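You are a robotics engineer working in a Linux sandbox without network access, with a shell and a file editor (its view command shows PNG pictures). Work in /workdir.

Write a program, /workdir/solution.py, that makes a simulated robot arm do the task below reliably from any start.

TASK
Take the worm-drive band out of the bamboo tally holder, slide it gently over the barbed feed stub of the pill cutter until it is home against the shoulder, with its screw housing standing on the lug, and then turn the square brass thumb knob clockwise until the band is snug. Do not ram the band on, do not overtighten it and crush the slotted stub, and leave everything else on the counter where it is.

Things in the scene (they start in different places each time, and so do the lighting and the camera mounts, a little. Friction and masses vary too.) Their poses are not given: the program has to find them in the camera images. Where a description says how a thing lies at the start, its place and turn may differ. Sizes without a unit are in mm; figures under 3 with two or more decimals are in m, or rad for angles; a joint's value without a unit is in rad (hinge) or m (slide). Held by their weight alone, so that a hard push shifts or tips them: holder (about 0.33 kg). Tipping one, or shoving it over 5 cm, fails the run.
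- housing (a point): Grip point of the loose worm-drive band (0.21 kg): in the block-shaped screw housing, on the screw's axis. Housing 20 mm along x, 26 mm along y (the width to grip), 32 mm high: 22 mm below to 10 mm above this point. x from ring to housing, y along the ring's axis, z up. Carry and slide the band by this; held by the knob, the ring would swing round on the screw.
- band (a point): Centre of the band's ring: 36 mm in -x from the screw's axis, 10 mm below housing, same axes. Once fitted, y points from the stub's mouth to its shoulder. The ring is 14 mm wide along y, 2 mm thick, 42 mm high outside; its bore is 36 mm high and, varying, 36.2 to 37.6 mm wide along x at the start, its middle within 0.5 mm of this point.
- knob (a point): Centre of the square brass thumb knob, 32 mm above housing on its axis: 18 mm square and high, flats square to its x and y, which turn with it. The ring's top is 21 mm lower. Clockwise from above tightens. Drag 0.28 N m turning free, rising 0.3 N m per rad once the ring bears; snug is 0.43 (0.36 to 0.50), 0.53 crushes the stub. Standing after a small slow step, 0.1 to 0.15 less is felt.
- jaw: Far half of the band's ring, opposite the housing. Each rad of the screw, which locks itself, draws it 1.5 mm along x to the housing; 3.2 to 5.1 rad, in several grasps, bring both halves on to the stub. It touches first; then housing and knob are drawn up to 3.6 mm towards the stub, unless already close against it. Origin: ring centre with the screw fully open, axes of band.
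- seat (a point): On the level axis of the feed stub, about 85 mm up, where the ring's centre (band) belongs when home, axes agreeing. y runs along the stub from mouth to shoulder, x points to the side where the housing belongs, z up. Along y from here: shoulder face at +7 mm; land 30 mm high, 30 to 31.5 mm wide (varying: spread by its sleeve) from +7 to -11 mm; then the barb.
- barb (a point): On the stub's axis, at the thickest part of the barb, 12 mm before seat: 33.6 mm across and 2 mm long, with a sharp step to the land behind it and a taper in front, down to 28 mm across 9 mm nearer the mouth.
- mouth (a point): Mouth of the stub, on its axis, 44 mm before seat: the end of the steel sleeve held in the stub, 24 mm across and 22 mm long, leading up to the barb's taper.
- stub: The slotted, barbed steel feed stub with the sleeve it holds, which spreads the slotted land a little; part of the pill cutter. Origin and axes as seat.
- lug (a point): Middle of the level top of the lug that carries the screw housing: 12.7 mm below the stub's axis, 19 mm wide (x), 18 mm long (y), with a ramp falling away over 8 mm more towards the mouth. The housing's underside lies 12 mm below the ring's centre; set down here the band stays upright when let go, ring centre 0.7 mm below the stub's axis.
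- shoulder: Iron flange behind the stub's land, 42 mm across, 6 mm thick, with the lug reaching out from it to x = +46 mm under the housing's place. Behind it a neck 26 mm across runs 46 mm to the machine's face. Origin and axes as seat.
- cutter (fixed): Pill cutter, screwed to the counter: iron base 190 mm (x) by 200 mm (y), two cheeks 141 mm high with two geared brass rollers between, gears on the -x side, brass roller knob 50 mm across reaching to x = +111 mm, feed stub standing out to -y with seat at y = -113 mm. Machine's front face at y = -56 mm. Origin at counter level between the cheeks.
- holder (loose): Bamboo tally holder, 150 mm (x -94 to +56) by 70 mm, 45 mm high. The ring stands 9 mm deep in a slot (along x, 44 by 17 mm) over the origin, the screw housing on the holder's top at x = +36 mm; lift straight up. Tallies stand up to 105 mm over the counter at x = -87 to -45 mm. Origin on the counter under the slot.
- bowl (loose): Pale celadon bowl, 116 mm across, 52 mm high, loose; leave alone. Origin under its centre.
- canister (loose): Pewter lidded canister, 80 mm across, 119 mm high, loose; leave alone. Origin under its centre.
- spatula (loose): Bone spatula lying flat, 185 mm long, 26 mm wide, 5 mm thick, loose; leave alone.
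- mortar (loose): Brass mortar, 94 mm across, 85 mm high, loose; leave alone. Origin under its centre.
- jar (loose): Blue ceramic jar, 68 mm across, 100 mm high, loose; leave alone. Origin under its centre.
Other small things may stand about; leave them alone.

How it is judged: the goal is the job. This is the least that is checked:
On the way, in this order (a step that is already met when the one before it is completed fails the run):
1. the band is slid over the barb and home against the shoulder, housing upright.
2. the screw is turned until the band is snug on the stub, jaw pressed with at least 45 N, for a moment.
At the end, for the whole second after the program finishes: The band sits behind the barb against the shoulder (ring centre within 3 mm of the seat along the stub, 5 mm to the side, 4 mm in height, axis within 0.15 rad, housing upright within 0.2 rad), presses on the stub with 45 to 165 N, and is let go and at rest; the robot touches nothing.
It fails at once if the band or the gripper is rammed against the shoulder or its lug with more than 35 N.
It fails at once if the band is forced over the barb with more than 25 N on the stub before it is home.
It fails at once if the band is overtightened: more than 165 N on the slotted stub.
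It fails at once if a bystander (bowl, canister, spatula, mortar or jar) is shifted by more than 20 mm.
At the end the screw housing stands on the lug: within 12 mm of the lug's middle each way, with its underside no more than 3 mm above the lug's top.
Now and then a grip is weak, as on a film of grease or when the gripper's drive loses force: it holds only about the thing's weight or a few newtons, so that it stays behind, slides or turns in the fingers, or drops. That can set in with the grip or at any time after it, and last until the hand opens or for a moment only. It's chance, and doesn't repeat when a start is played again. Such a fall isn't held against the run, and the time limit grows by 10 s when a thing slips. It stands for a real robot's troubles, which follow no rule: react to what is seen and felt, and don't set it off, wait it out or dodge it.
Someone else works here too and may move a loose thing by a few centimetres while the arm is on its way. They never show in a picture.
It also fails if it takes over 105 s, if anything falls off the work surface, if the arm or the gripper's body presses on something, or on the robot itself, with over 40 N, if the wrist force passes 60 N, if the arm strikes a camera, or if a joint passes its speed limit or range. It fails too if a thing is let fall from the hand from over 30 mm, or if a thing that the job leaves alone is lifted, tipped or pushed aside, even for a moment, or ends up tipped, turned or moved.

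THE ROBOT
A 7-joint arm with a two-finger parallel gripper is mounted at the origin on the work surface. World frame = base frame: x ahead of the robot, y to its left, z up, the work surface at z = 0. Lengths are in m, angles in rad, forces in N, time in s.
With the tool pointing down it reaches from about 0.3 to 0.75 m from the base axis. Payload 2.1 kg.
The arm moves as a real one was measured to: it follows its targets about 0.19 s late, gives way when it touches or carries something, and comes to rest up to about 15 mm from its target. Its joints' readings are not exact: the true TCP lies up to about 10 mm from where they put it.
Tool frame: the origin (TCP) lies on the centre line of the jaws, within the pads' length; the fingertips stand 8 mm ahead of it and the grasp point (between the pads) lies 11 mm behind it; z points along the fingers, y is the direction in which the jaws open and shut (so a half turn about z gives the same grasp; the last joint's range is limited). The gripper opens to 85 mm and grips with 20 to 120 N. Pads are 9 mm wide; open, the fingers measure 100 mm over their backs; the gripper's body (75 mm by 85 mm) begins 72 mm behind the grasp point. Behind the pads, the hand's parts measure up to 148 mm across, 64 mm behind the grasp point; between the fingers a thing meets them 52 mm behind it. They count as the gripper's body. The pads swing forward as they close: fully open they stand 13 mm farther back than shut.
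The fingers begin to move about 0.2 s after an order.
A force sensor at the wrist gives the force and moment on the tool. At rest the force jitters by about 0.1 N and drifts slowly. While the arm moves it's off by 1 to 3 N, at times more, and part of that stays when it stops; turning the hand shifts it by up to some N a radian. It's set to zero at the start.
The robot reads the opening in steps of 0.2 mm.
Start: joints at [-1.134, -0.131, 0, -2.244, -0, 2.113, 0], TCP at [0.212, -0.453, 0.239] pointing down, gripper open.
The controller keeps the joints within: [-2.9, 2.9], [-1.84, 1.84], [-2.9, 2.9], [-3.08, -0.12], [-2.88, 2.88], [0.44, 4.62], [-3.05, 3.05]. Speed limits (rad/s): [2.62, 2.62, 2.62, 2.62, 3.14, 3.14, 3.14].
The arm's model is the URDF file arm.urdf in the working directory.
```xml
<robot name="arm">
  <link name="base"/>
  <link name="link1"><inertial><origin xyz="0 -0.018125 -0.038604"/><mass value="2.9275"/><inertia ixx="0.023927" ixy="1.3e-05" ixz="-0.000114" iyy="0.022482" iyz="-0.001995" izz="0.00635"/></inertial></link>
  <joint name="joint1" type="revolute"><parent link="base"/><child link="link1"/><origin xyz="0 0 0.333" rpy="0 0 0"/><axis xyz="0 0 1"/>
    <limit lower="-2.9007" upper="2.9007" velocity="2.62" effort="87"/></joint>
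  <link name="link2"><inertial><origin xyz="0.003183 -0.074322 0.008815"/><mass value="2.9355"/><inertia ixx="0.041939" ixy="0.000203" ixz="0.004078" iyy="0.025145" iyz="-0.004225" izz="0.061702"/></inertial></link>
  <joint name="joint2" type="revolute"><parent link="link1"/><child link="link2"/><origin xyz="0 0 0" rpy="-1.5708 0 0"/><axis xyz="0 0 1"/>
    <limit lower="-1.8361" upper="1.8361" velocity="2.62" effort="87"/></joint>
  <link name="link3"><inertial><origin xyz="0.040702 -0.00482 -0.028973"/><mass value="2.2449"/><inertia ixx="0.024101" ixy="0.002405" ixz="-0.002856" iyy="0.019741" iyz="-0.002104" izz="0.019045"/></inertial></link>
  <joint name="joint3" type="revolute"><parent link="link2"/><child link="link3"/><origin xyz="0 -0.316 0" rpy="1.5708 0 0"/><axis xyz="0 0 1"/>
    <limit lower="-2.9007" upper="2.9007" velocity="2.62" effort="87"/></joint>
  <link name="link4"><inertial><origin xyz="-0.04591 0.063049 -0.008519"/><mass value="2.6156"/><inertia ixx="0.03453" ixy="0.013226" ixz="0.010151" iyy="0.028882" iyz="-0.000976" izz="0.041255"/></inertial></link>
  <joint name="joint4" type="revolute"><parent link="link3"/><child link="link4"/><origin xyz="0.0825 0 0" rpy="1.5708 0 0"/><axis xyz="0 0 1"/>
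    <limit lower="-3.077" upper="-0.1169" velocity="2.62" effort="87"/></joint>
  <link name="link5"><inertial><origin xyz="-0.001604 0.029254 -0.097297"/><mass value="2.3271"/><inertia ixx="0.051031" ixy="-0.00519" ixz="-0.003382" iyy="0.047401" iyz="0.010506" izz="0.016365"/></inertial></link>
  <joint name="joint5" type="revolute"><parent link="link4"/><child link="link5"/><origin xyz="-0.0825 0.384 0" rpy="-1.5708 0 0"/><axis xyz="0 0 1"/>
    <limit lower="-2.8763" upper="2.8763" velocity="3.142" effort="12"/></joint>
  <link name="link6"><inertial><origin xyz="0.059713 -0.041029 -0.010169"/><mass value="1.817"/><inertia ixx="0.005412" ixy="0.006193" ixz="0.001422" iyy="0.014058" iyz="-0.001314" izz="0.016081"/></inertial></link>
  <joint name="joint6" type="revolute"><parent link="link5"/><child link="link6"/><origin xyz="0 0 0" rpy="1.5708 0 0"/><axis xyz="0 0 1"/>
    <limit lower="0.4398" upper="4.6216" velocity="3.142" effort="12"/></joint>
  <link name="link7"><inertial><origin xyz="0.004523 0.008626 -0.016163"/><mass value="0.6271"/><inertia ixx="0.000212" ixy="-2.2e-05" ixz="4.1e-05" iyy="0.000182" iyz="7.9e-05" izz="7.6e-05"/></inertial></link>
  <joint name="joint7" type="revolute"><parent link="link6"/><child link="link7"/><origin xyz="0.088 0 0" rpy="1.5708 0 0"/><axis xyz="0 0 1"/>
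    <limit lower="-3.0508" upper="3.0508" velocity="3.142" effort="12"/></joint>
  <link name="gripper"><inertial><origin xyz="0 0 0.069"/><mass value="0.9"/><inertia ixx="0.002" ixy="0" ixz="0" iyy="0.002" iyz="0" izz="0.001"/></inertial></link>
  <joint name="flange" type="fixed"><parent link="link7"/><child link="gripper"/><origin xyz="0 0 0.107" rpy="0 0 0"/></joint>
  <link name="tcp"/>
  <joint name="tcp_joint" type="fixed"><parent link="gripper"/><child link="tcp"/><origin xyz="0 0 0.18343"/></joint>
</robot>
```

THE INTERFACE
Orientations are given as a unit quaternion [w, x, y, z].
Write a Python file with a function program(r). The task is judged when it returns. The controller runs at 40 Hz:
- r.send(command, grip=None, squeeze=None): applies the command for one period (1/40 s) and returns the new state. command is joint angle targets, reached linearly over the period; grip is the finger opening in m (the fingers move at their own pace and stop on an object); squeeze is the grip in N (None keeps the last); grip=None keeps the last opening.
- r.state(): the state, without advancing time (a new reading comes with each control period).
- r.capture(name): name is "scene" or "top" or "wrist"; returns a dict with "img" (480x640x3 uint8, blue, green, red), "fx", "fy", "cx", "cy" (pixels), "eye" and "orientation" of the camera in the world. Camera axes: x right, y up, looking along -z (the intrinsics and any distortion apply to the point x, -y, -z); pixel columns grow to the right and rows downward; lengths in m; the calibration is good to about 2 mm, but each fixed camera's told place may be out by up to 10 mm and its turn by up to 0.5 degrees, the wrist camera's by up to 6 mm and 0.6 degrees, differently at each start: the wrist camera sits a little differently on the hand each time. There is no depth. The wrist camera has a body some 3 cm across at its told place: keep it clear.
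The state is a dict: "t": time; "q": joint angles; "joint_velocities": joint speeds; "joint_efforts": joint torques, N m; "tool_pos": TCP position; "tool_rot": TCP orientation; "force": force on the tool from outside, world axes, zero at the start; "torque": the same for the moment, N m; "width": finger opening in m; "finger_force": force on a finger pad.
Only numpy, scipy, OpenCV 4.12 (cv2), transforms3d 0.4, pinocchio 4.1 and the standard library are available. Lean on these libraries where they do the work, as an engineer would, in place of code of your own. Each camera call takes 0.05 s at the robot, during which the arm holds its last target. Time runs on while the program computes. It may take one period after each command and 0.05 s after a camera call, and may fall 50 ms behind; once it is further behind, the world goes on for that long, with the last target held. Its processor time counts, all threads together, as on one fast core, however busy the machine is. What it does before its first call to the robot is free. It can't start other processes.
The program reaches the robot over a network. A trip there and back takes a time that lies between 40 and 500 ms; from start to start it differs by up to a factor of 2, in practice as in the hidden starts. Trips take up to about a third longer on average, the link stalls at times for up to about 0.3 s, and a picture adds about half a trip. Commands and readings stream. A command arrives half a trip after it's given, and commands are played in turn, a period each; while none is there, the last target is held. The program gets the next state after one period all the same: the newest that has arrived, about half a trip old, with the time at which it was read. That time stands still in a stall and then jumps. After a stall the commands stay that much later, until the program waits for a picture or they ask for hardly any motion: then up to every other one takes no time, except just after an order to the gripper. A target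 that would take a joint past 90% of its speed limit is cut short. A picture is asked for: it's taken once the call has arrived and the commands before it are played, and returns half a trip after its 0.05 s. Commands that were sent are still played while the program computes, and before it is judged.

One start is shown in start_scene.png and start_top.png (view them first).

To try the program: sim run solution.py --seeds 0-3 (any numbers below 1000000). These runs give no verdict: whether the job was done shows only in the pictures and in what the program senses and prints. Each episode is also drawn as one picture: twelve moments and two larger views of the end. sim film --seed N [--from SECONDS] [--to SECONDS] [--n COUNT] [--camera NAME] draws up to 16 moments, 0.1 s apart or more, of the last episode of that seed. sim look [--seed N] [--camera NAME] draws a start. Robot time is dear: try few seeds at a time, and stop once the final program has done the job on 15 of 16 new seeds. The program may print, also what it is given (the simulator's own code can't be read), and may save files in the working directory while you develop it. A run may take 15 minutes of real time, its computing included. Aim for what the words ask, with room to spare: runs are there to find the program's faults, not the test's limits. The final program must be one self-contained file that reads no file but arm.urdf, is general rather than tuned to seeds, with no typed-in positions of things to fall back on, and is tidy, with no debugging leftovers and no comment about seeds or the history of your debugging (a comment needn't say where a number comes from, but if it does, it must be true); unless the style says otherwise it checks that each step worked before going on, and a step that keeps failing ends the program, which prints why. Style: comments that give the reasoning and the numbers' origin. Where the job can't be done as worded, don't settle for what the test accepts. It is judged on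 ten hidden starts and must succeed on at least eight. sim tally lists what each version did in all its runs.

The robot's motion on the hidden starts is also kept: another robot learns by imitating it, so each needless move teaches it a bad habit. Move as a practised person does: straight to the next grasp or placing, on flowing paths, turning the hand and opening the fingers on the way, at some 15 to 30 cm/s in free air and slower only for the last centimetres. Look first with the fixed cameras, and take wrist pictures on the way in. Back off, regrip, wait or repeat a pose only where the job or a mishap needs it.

View /workdir/start_scene.png

View /workdir/start_top.png

```bash
cd /workdir; ls -la; sim --help; sim run --help; sim look --help; sim film --help; nproc; python3 -V
```

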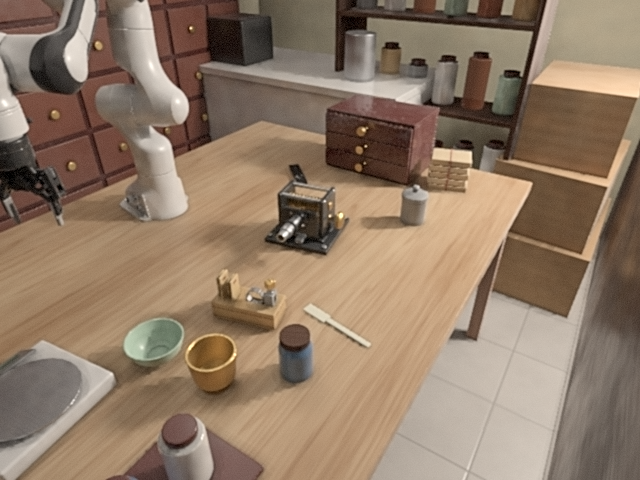

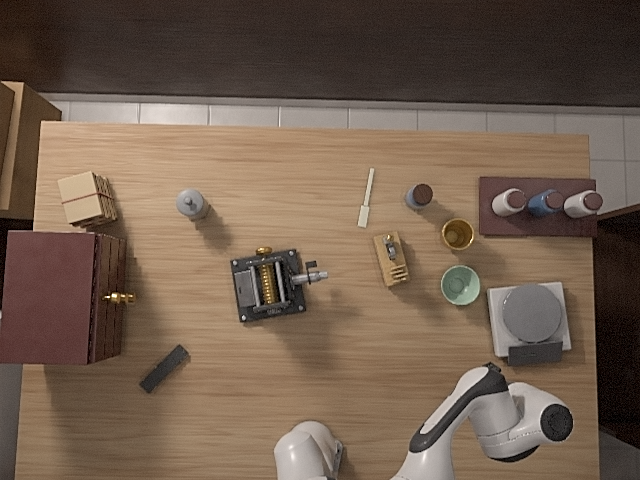

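```text
total 892
drwxr-xr-x  3 agent agent   4096 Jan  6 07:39 .
drwxr-xr-x 23 root  root    4096 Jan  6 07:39 ..
-rw-r--r--  1 agent agent   3549 Jan  1  1970 arm.urdf
drwxr-xr-x  2 agent agent   4096 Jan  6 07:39 pics
-rw-r--r--  1 agent agent 444224 Jan  1  1970 start_scene.png
-rw-r--r--  1 agent agent 447129 Jan  1  1970 start_top.png
usage: sim [-h] {run,look,film,tally} ...

positional arguments:
  {run,look,film,tally}

options:
  -h, --help            show this help message and exit
usage: sim run [-h] [--seeds SEEDS] [--film] program

positional arguments:
  program

options:
  -h, --help     show this help message and exit
  --seeds SEEDS
  --film
usage: sim look [-h] [--seed SEED] [--camera CAMERA]

options:
  -h, --help       show this help message and exit
  --seed SEED
  --camera CAMERA
usage: sim film [-h] [--seed SEED] [--from START] [--to STOP] [--n N]
                [--camera CAMERA]

options:
  -h, --help       show this help message and exit
  --seed SEED
  --from START
  --to STOP
  --n N
  --camera CAMERA
4
Python 3.13.15
```

```bash
cd /workdir; for s in 0 1 2 3 4 5; do for c in top scene wrist; do sim look --seed $s --camera $c; done; done; ls pics; sim tally
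```

```text
picture: /workdir/pics/look_1.png
picture: /workdir/pics/look_2.png
picture: /workdir/pics/look_3.png
picture: /workdir/pics/look_4.png
picture: /workdir/pics/look_5.png
picture: /workdir/pics/look_6.png
picture: /workdir/pics/look_7.png
picture: /workdir/pics/look_8.png
picture: /workdir/pics/look_9.png
picture: /workdir/pics/look_10.png
picture: /workdir/pics/look_11.png
picture: /workdir/pics/look_12.png
picture: /workdir/pics/look_13.png
picture: /workdir/pics/look_14.png
picture: /workdir/pics/look_15.png
picture: /workdir/pics/look_16.png
picture: /workdir/pics/look_17.png
picture: /workdir/pics/look_18.png
look_1.png
look_10.png
look_11.png
look_12.png
look_13.png
look_14.png
look_15.png
look_16.png
look_17.png
look_18.png
look_2.png
look_3.png
look_4.png
look_5.png
look_6.png
look_7.png
look_8.png
look_9.png
no runs yet
```

```bash
cd /workdir; cat > mont.py <<'E'
import sys,cv2,numpy as np
out=sys.argv[1]; n=int(sys.argv[2]); ims=[cv2.imread(f) for f in sys.argv[3:]]
while len(ims)%n: ims.append(ims[0]*0)
cv2.imwrite(out,np.vstack([np.hstack(ims[i:i+n]) for i in range(0,len(ims),n)]))
E
python3 mont.py m1.png 3 pics/look_{1..9}.png; python3 mont.py m2.png 3 pics/look_{10..18}.png
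```

View /workdir/m1.png

View /workdir/m2.png

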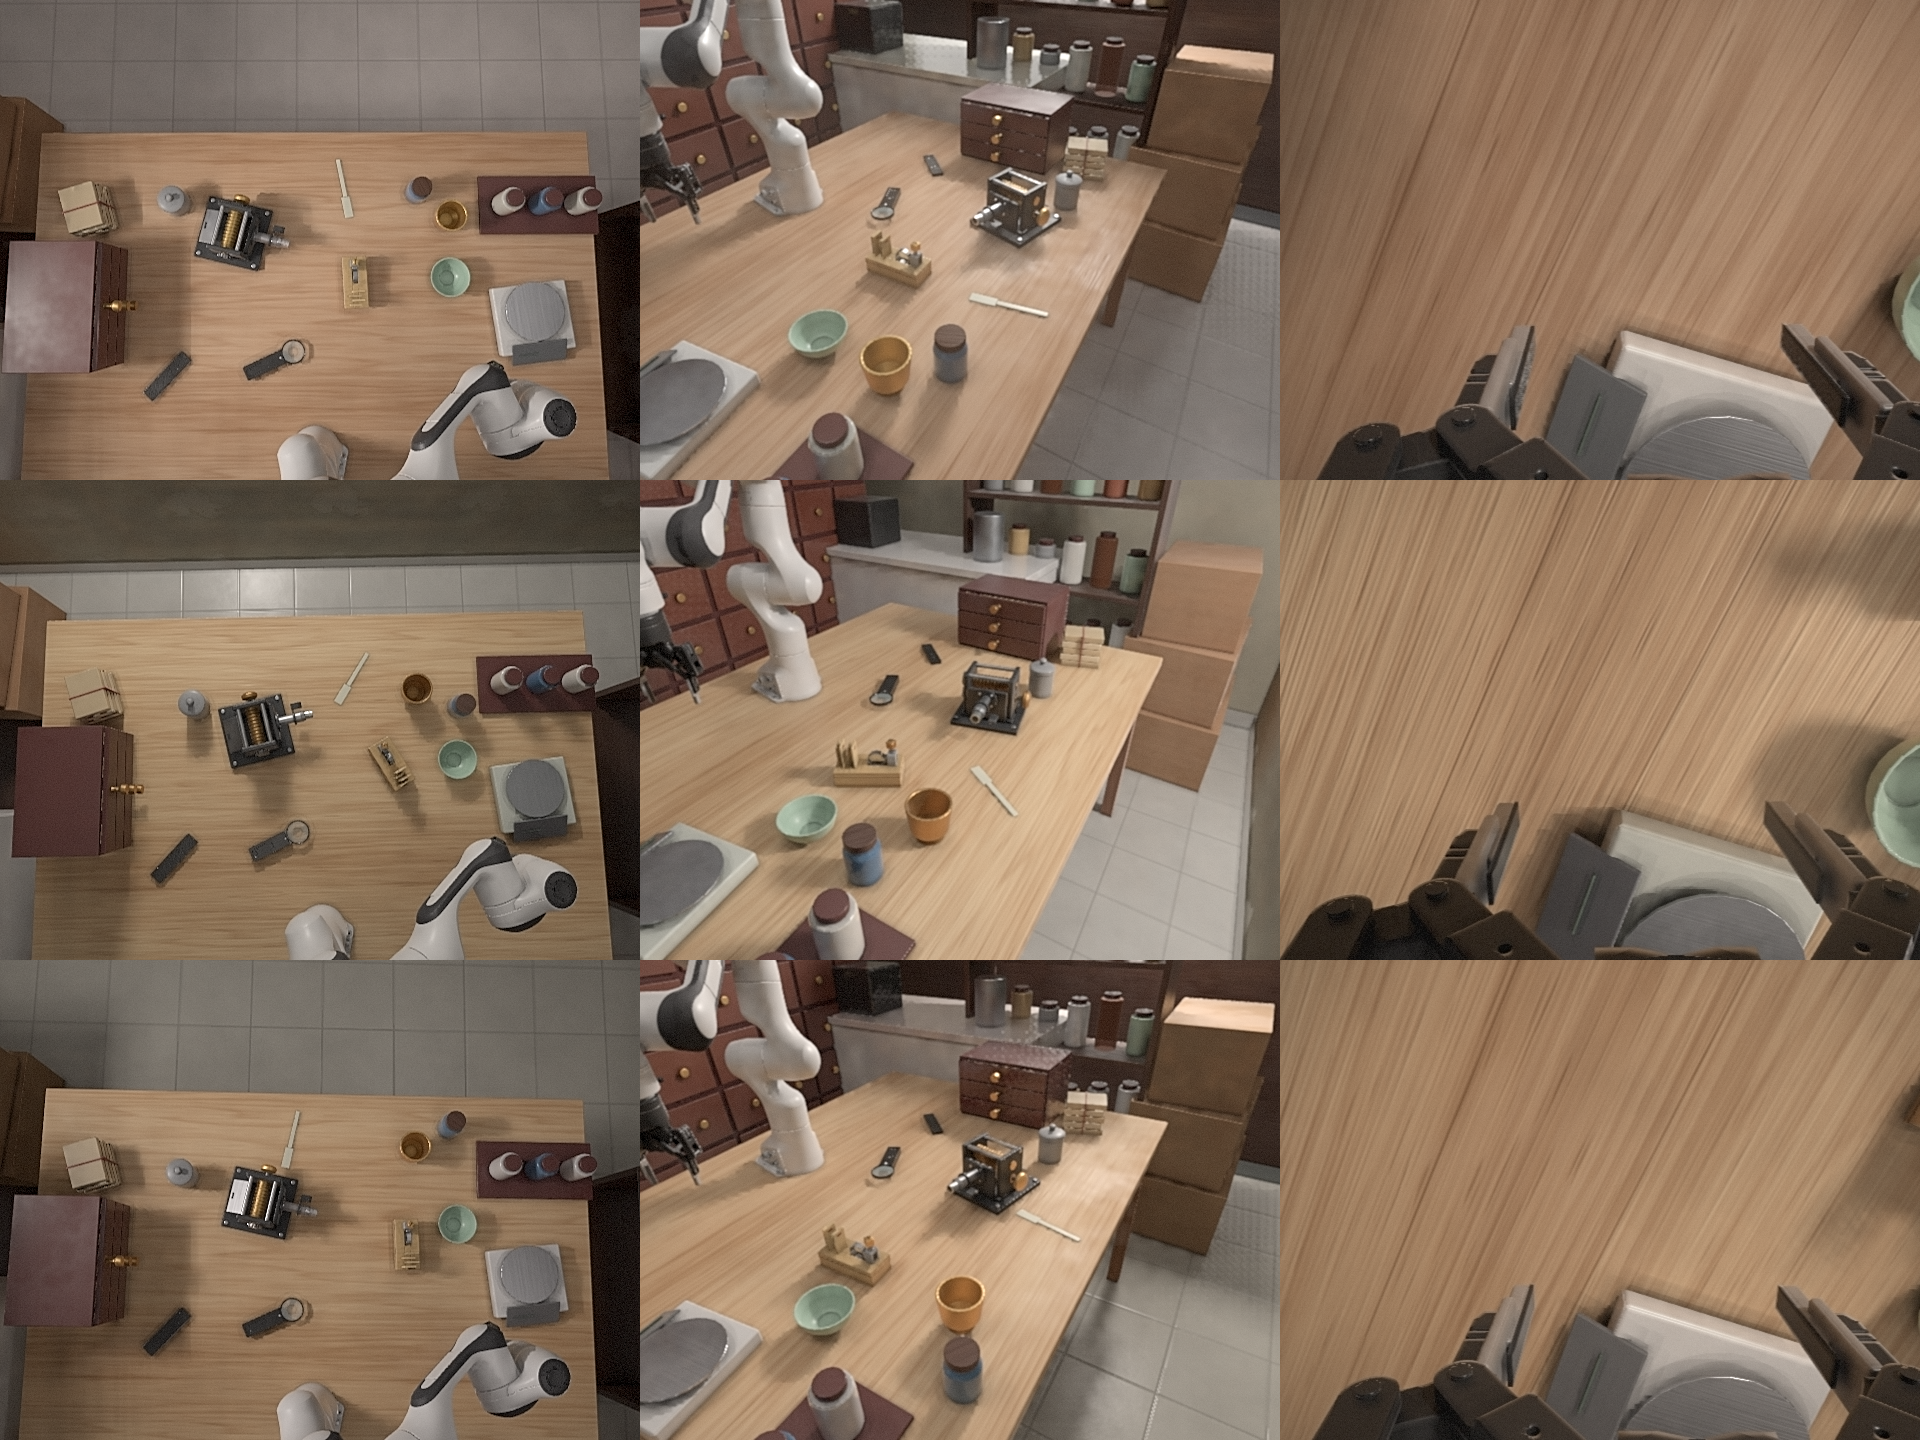

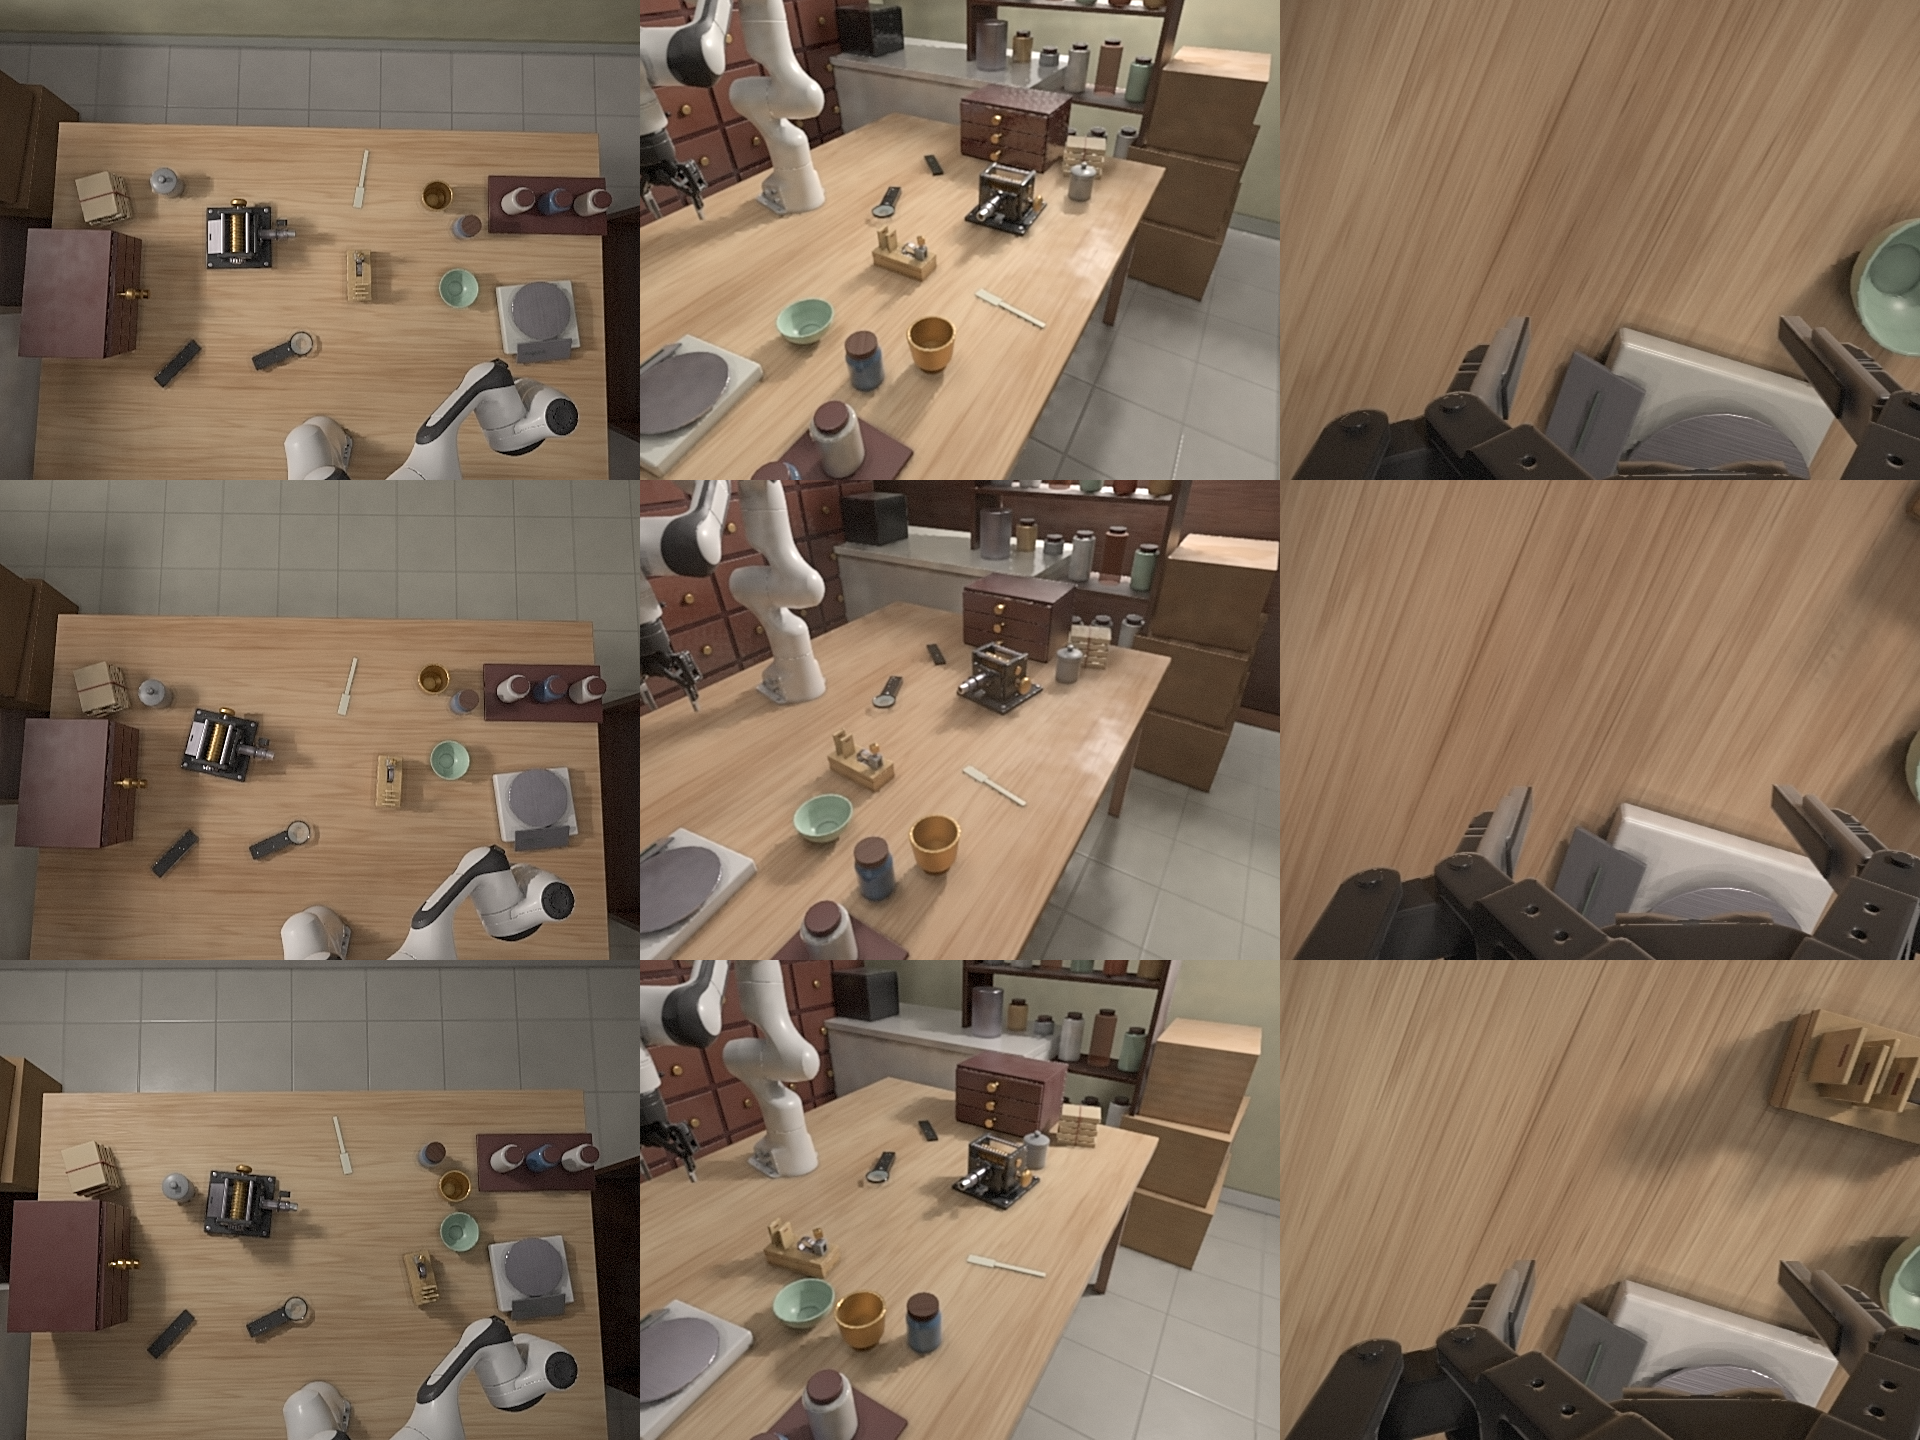

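```bash
cd /workdir; mkdir -p d; cat > p0.py <<'E'
import numpy as np, pickle, time, os
from transforms3d.quaternions import quat2mat
def program(r):
    s=r.state(); print(s)
    out={}
    for n in ['top','scene','wrist']:
        c=r.capture(n); out[n]=c
        print(n,{k:v for k,v in c.items() if k!='img'}, r.state()['t'])
    R=quat2mat(s['tool_rot']); 
    print(R, R.T@(np.array(c['eye'])-s['tool_pos']), R.T@quat2mat(c['orientation']))
    pickle.dump(out,open('d/start_%d.pkl'%int(time.time()*10),'wb'))
    print(os.getcwd(), dir(r))
E
sim run p0.py --seeds 0-1; ls d
```

```text
seed 0: ran (2.05 s)
  peaks (forces smoothed over 0.04 s; joint_speed as a share of its limit): {'wrist_N': 0.04, 'joint_speed': 0.0}
  printed:
    {'t': 0.0, 'q': array([-1.13400186e+00, -1.29036089e-01,  3.28914562e-06, -2.24343745e+00,
            1.61452498e-07,  2.11257452e+00,  3.12600620e-06]), 'joint_velocities': array([-0.00081218, -0.00070494, -0.00112433, -0.0001927 ,  0.00026662,
            0.00150558,  0.00073238]), 'joint_efforts': array([-6.03818937e-03, -2.66099016e+01, -1.32285335e-01,  2.33070089e+01,
            6.92525964e-01,  2.42255984e+00,  6.03371104e-02]), 'tool_pos': array([ 0.21149394, -0.45299966,  0.23839589]), 'tool_rot': array([-4.90479554e-04,  8.43515243e-01, -5.37104459e-01, -7.70562150e-04]), 'force': array([0., 0., 0.]), 'torque': array([-0.00298828, -0.00193293, -0.00449484]), 'finger_force': 0.0, 'width': 0.085314}
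    top {'fx': 541.9560684177133, 'fy': 541.9560684177133, 'cx': 317.66704813947956, 'cy': 238.03466820972506, 'eye': array([ 0.42891219, -0.00457533,  1.63710667]), 'orientation': array([-0.7022464 , -0.04195633,  0.04280359,  0.70940645])} 0.1833
    scene {'fx': 449.2658982637012, 'fy': 449.2658982637012, 'cx': 324.90123970543686, 'cy': 238.20536539738058, 'eye': array([ 1.07620357, -0.80228443,  0.72137953]), 'orientation': array([0.85270541, 0.45196767, 0.1223481 , 0.23162394])} 0.4417
    wrist {'fx': 493.7276211080316, 'fy': 493.7276211080316, 'cx': 320.9978821295209, 'cy': 236.5080012727371, 'eye': array([ 0.16334549, -0.3924743 ,  0.40107951]), 'orientation': array([ 0.96732648, -0.13109532, -0.02860343,  0.21511705])} 0.675
    [[ 4.23036412e-01 -9.06112353e-01 -7.73084327e-04]
     [-9.06110841e-01 -4.23037118e-01  1.65519869e-03]
     [-1.82683935e-03  2.90773331e-07 -9.99998331e-01]] [-0.07550843  0.01802348 -0.16254595] [[-7.03938439e-04 -9.63504409e-01 -2.67691536e-01]
     [-9.99999185e-01  9.63330814e-04 -8.37664216e-04]
     [ 1.06496867e-03  2.67690728e-01 -9.63504302e-01]]
    /workdir ['IKError', '__class__', '__delattr__', '__dict__', '__dir__', '__doc__', '__eq__', '__format__', '__ge__', '__getattribute__', '__getstate__', '__gt__', '__hash__', '__init__', '__init_subclass__', '__le__', '__lt__', '__module__', '__ne__', '__new__', '__reduce__', '__reduce_ex__', '__repr__', '__setattr__', '__sizeof__', '__str__', '__subclasshook__', '__weakref__', 'capture', 'send', 'state']
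seed 1: ran (1.92 s)
  peaks (forces smoothed over 0.04 s; joint_speed as a share of its limit): {'wrist_N': 0.04, 'joint_speed': 0.0}
  printed:
    {'t': 0.0, 'q': array([-1.13399984e+00, -1.29034238e-01,  4.72928716e-07, -2.24343946e+00,
            7.31904976e-07,  2.11257986e+00, -8.65462943e-07]), 'joint_velocities': array([-0.00067763, -0.00036325,  0.00063106,  0.00060325,  0.00038212,
            0.00080719,  0.00099597]), 'joint_efforts': array([-5.14733408e-03, -2.66032728e+01, -1.29098624e-01,  2.33148998e+01,
            6.98430823e-01,  2.42510576e+00,  6.02333211e-02]), 'tool_pos': array([ 0.21149395, -0.45300024,  0.23839451]), 'tool_rot': array([-4.90442625e-04,  8.43516029e-01, -5.37103227e-01, -7.69708005e-04]), 'force': array([0., 0., 0.]), 'torque': array([ 0.00443556, -0.01014835,  0.00300249]), 'finger_force': 0.0, 'width': 0.085314}
    top {'fx': 541.9560684177133, 'fy': 541.9560684177133, 'cx': 317.66704813947956, 'cy': 238.03466820972506, 'eye': array([0.40645906, 0.00750716, 1.65499009]), 'orientation': array([-0.69846533, -0.04684987,  0.04271543,  0.71283003])} 0.15
    scene {'fx': 449.2658982637012, 'fy': 449.2658982637012, 'cx': 324.90123970543686, 'cy': 238.20536539738058, 'eye': array([ 1.08072745, -0.82252981,  0.67917411]), 'orientation': array([0.84456117, 0.46858715, 0.12152294, 0.22885515])} 0.35
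    wrist {'fx': 493.7276211080316, 'fy': 493.7276211080316, 'cx': 320.9978821295209, 'cy': 236.5080012727371, 'eye': array([ 0.16334036, -0.39247605,  0.40107993]), 'orientation': array([ 0.96732651, -0.13109525, -0.02860341,  0.21511693])} 0.575
    [[ 4.23039063e-01 -9.06111117e-01 -7.71685447e-04]
     [-9.06109607e-01 -4.23039767e-01  1.65421774e-03]
     [-1.82535871e-03 -5.67124129e-07 -9.99998334e-01]] [-0.07550937  0.01802827 -0.16254787] [[-7.00782261e-04 -9.63504846e-01 -2.67689973e-01]
     [-9.99999186e-01  9.60507891e-04 -8.39300454e-04]
     [ 1.06578839e-03  2.67689167e-01 -9.63504735e-01]]
    /workdir ['IKError', '__class__', '__delattr__', '__dict__', '__dir__', '__doc__', '__eq__', '__format__', '__ge__', '__getattribute__', '__getstate__', '__gt__', '__hash__', '__init__', '__init_subclass__', '__le__', '__lt__', '__module__', '__ne__', '__new__', '__reduce__', '__reduce_ex__', '__repr__', '__setattr__', '__sizeof__', '__str__', '__subclasshook__', '__weakref__', 'capture', 'send', 'state']
2 run
start_17992212194.pkl
start_17992212197.pkl
```

```bash
cd /workdir; cat > z.py <<'E'
import cv2,numpy as np
ims=[cv2.resize(cv2.imread(f'pics/look_{i}.png')[170:340,170:450],None,fx=3.4,fy=3.4,interpolation=cv2.INTER_CUBIC) for i in (1,4,7,10,13,16)]
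cv2.imwrite('m1.png',np.vstack([np.hstack(ims[i:i+2]) for i in (0,2,4)]))
E
python3 z.py
```

View /workdir/m1.png

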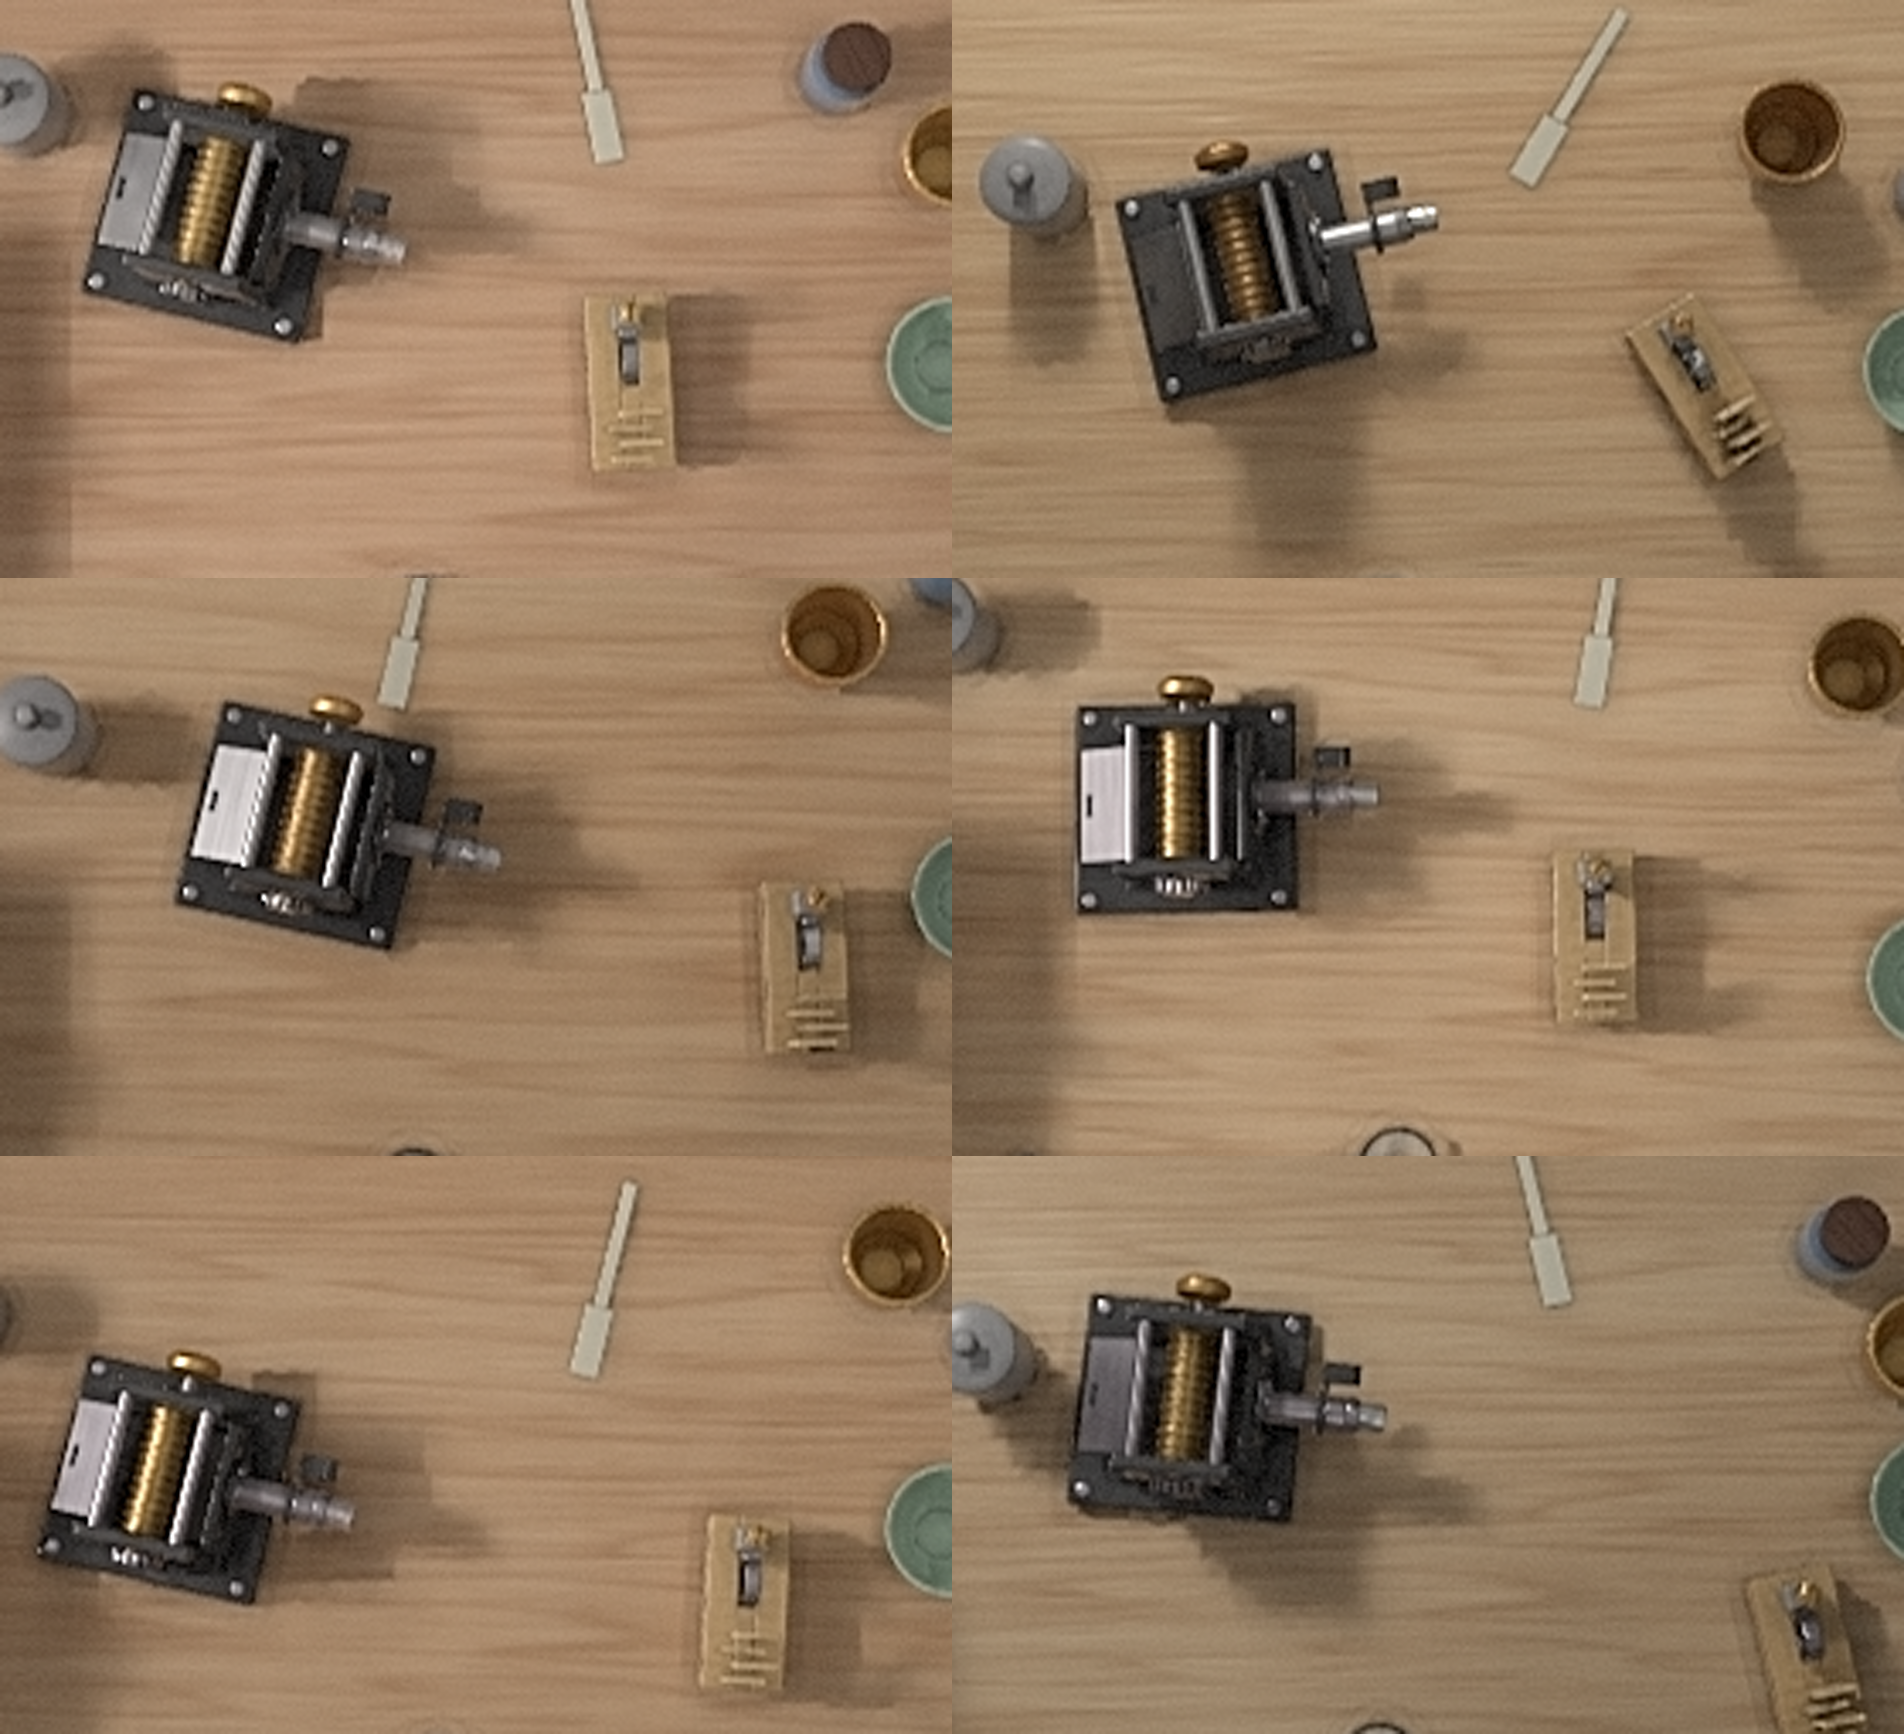

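```bash
cd /workdir; cat > z.py <<'E'
import pickle,glob,numpy as np,cv2
from transforms3d.quaternions import quat2mat
d=pickle.load(open(sorted(glob.glob('d/start*'))[0],'rb'))['top']
def bp(u,v,z):
    u=170+u/3.4-.35; v=170+v/3.4-.35
    r=quat2mat(d['orientation'])@np.array([(u-d['cx'])/d['fx'],-(v-d['cy'])/d['fy'],-1]); return d['eye']+r*(z-d['eye'][2])/r[2]
for n,a in dict(ring=(630,358,.07),h1=(585,295,.045),h2=(665,294,.045),h3=(678,465,.045),h4=(592,470,.045),mouth=(405,252,.085),c1=(137,88,.012),c2=(350,138,.012),c3=(300,344,.012),c4=(82,290,.012)).items(): print(n,bp(*a))
E
python3 z.py
```

```text
ring [ 0.49757873 -0.09194566  0.07      ]
h1 [ 0.55499932 -0.05566511  0.045     ]
h2 [ 0.55443717 -0.12577539  0.045     ]
h3 [ 0.40556611 -0.13242074  0.045     ]
h4 [ 0.40275305 -0.05784504  0.045     ]
mouth [0.59150951 0.09934108 0.085     ]
c1 [0.75527894 0.3453611  0.012     ]
c2 [0.70504146 0.15204582 0.012     ]
c3 [0.51938252 0.19845095 0.012     ]
c4 [0.57181723 0.39377829 0.012     ]
```

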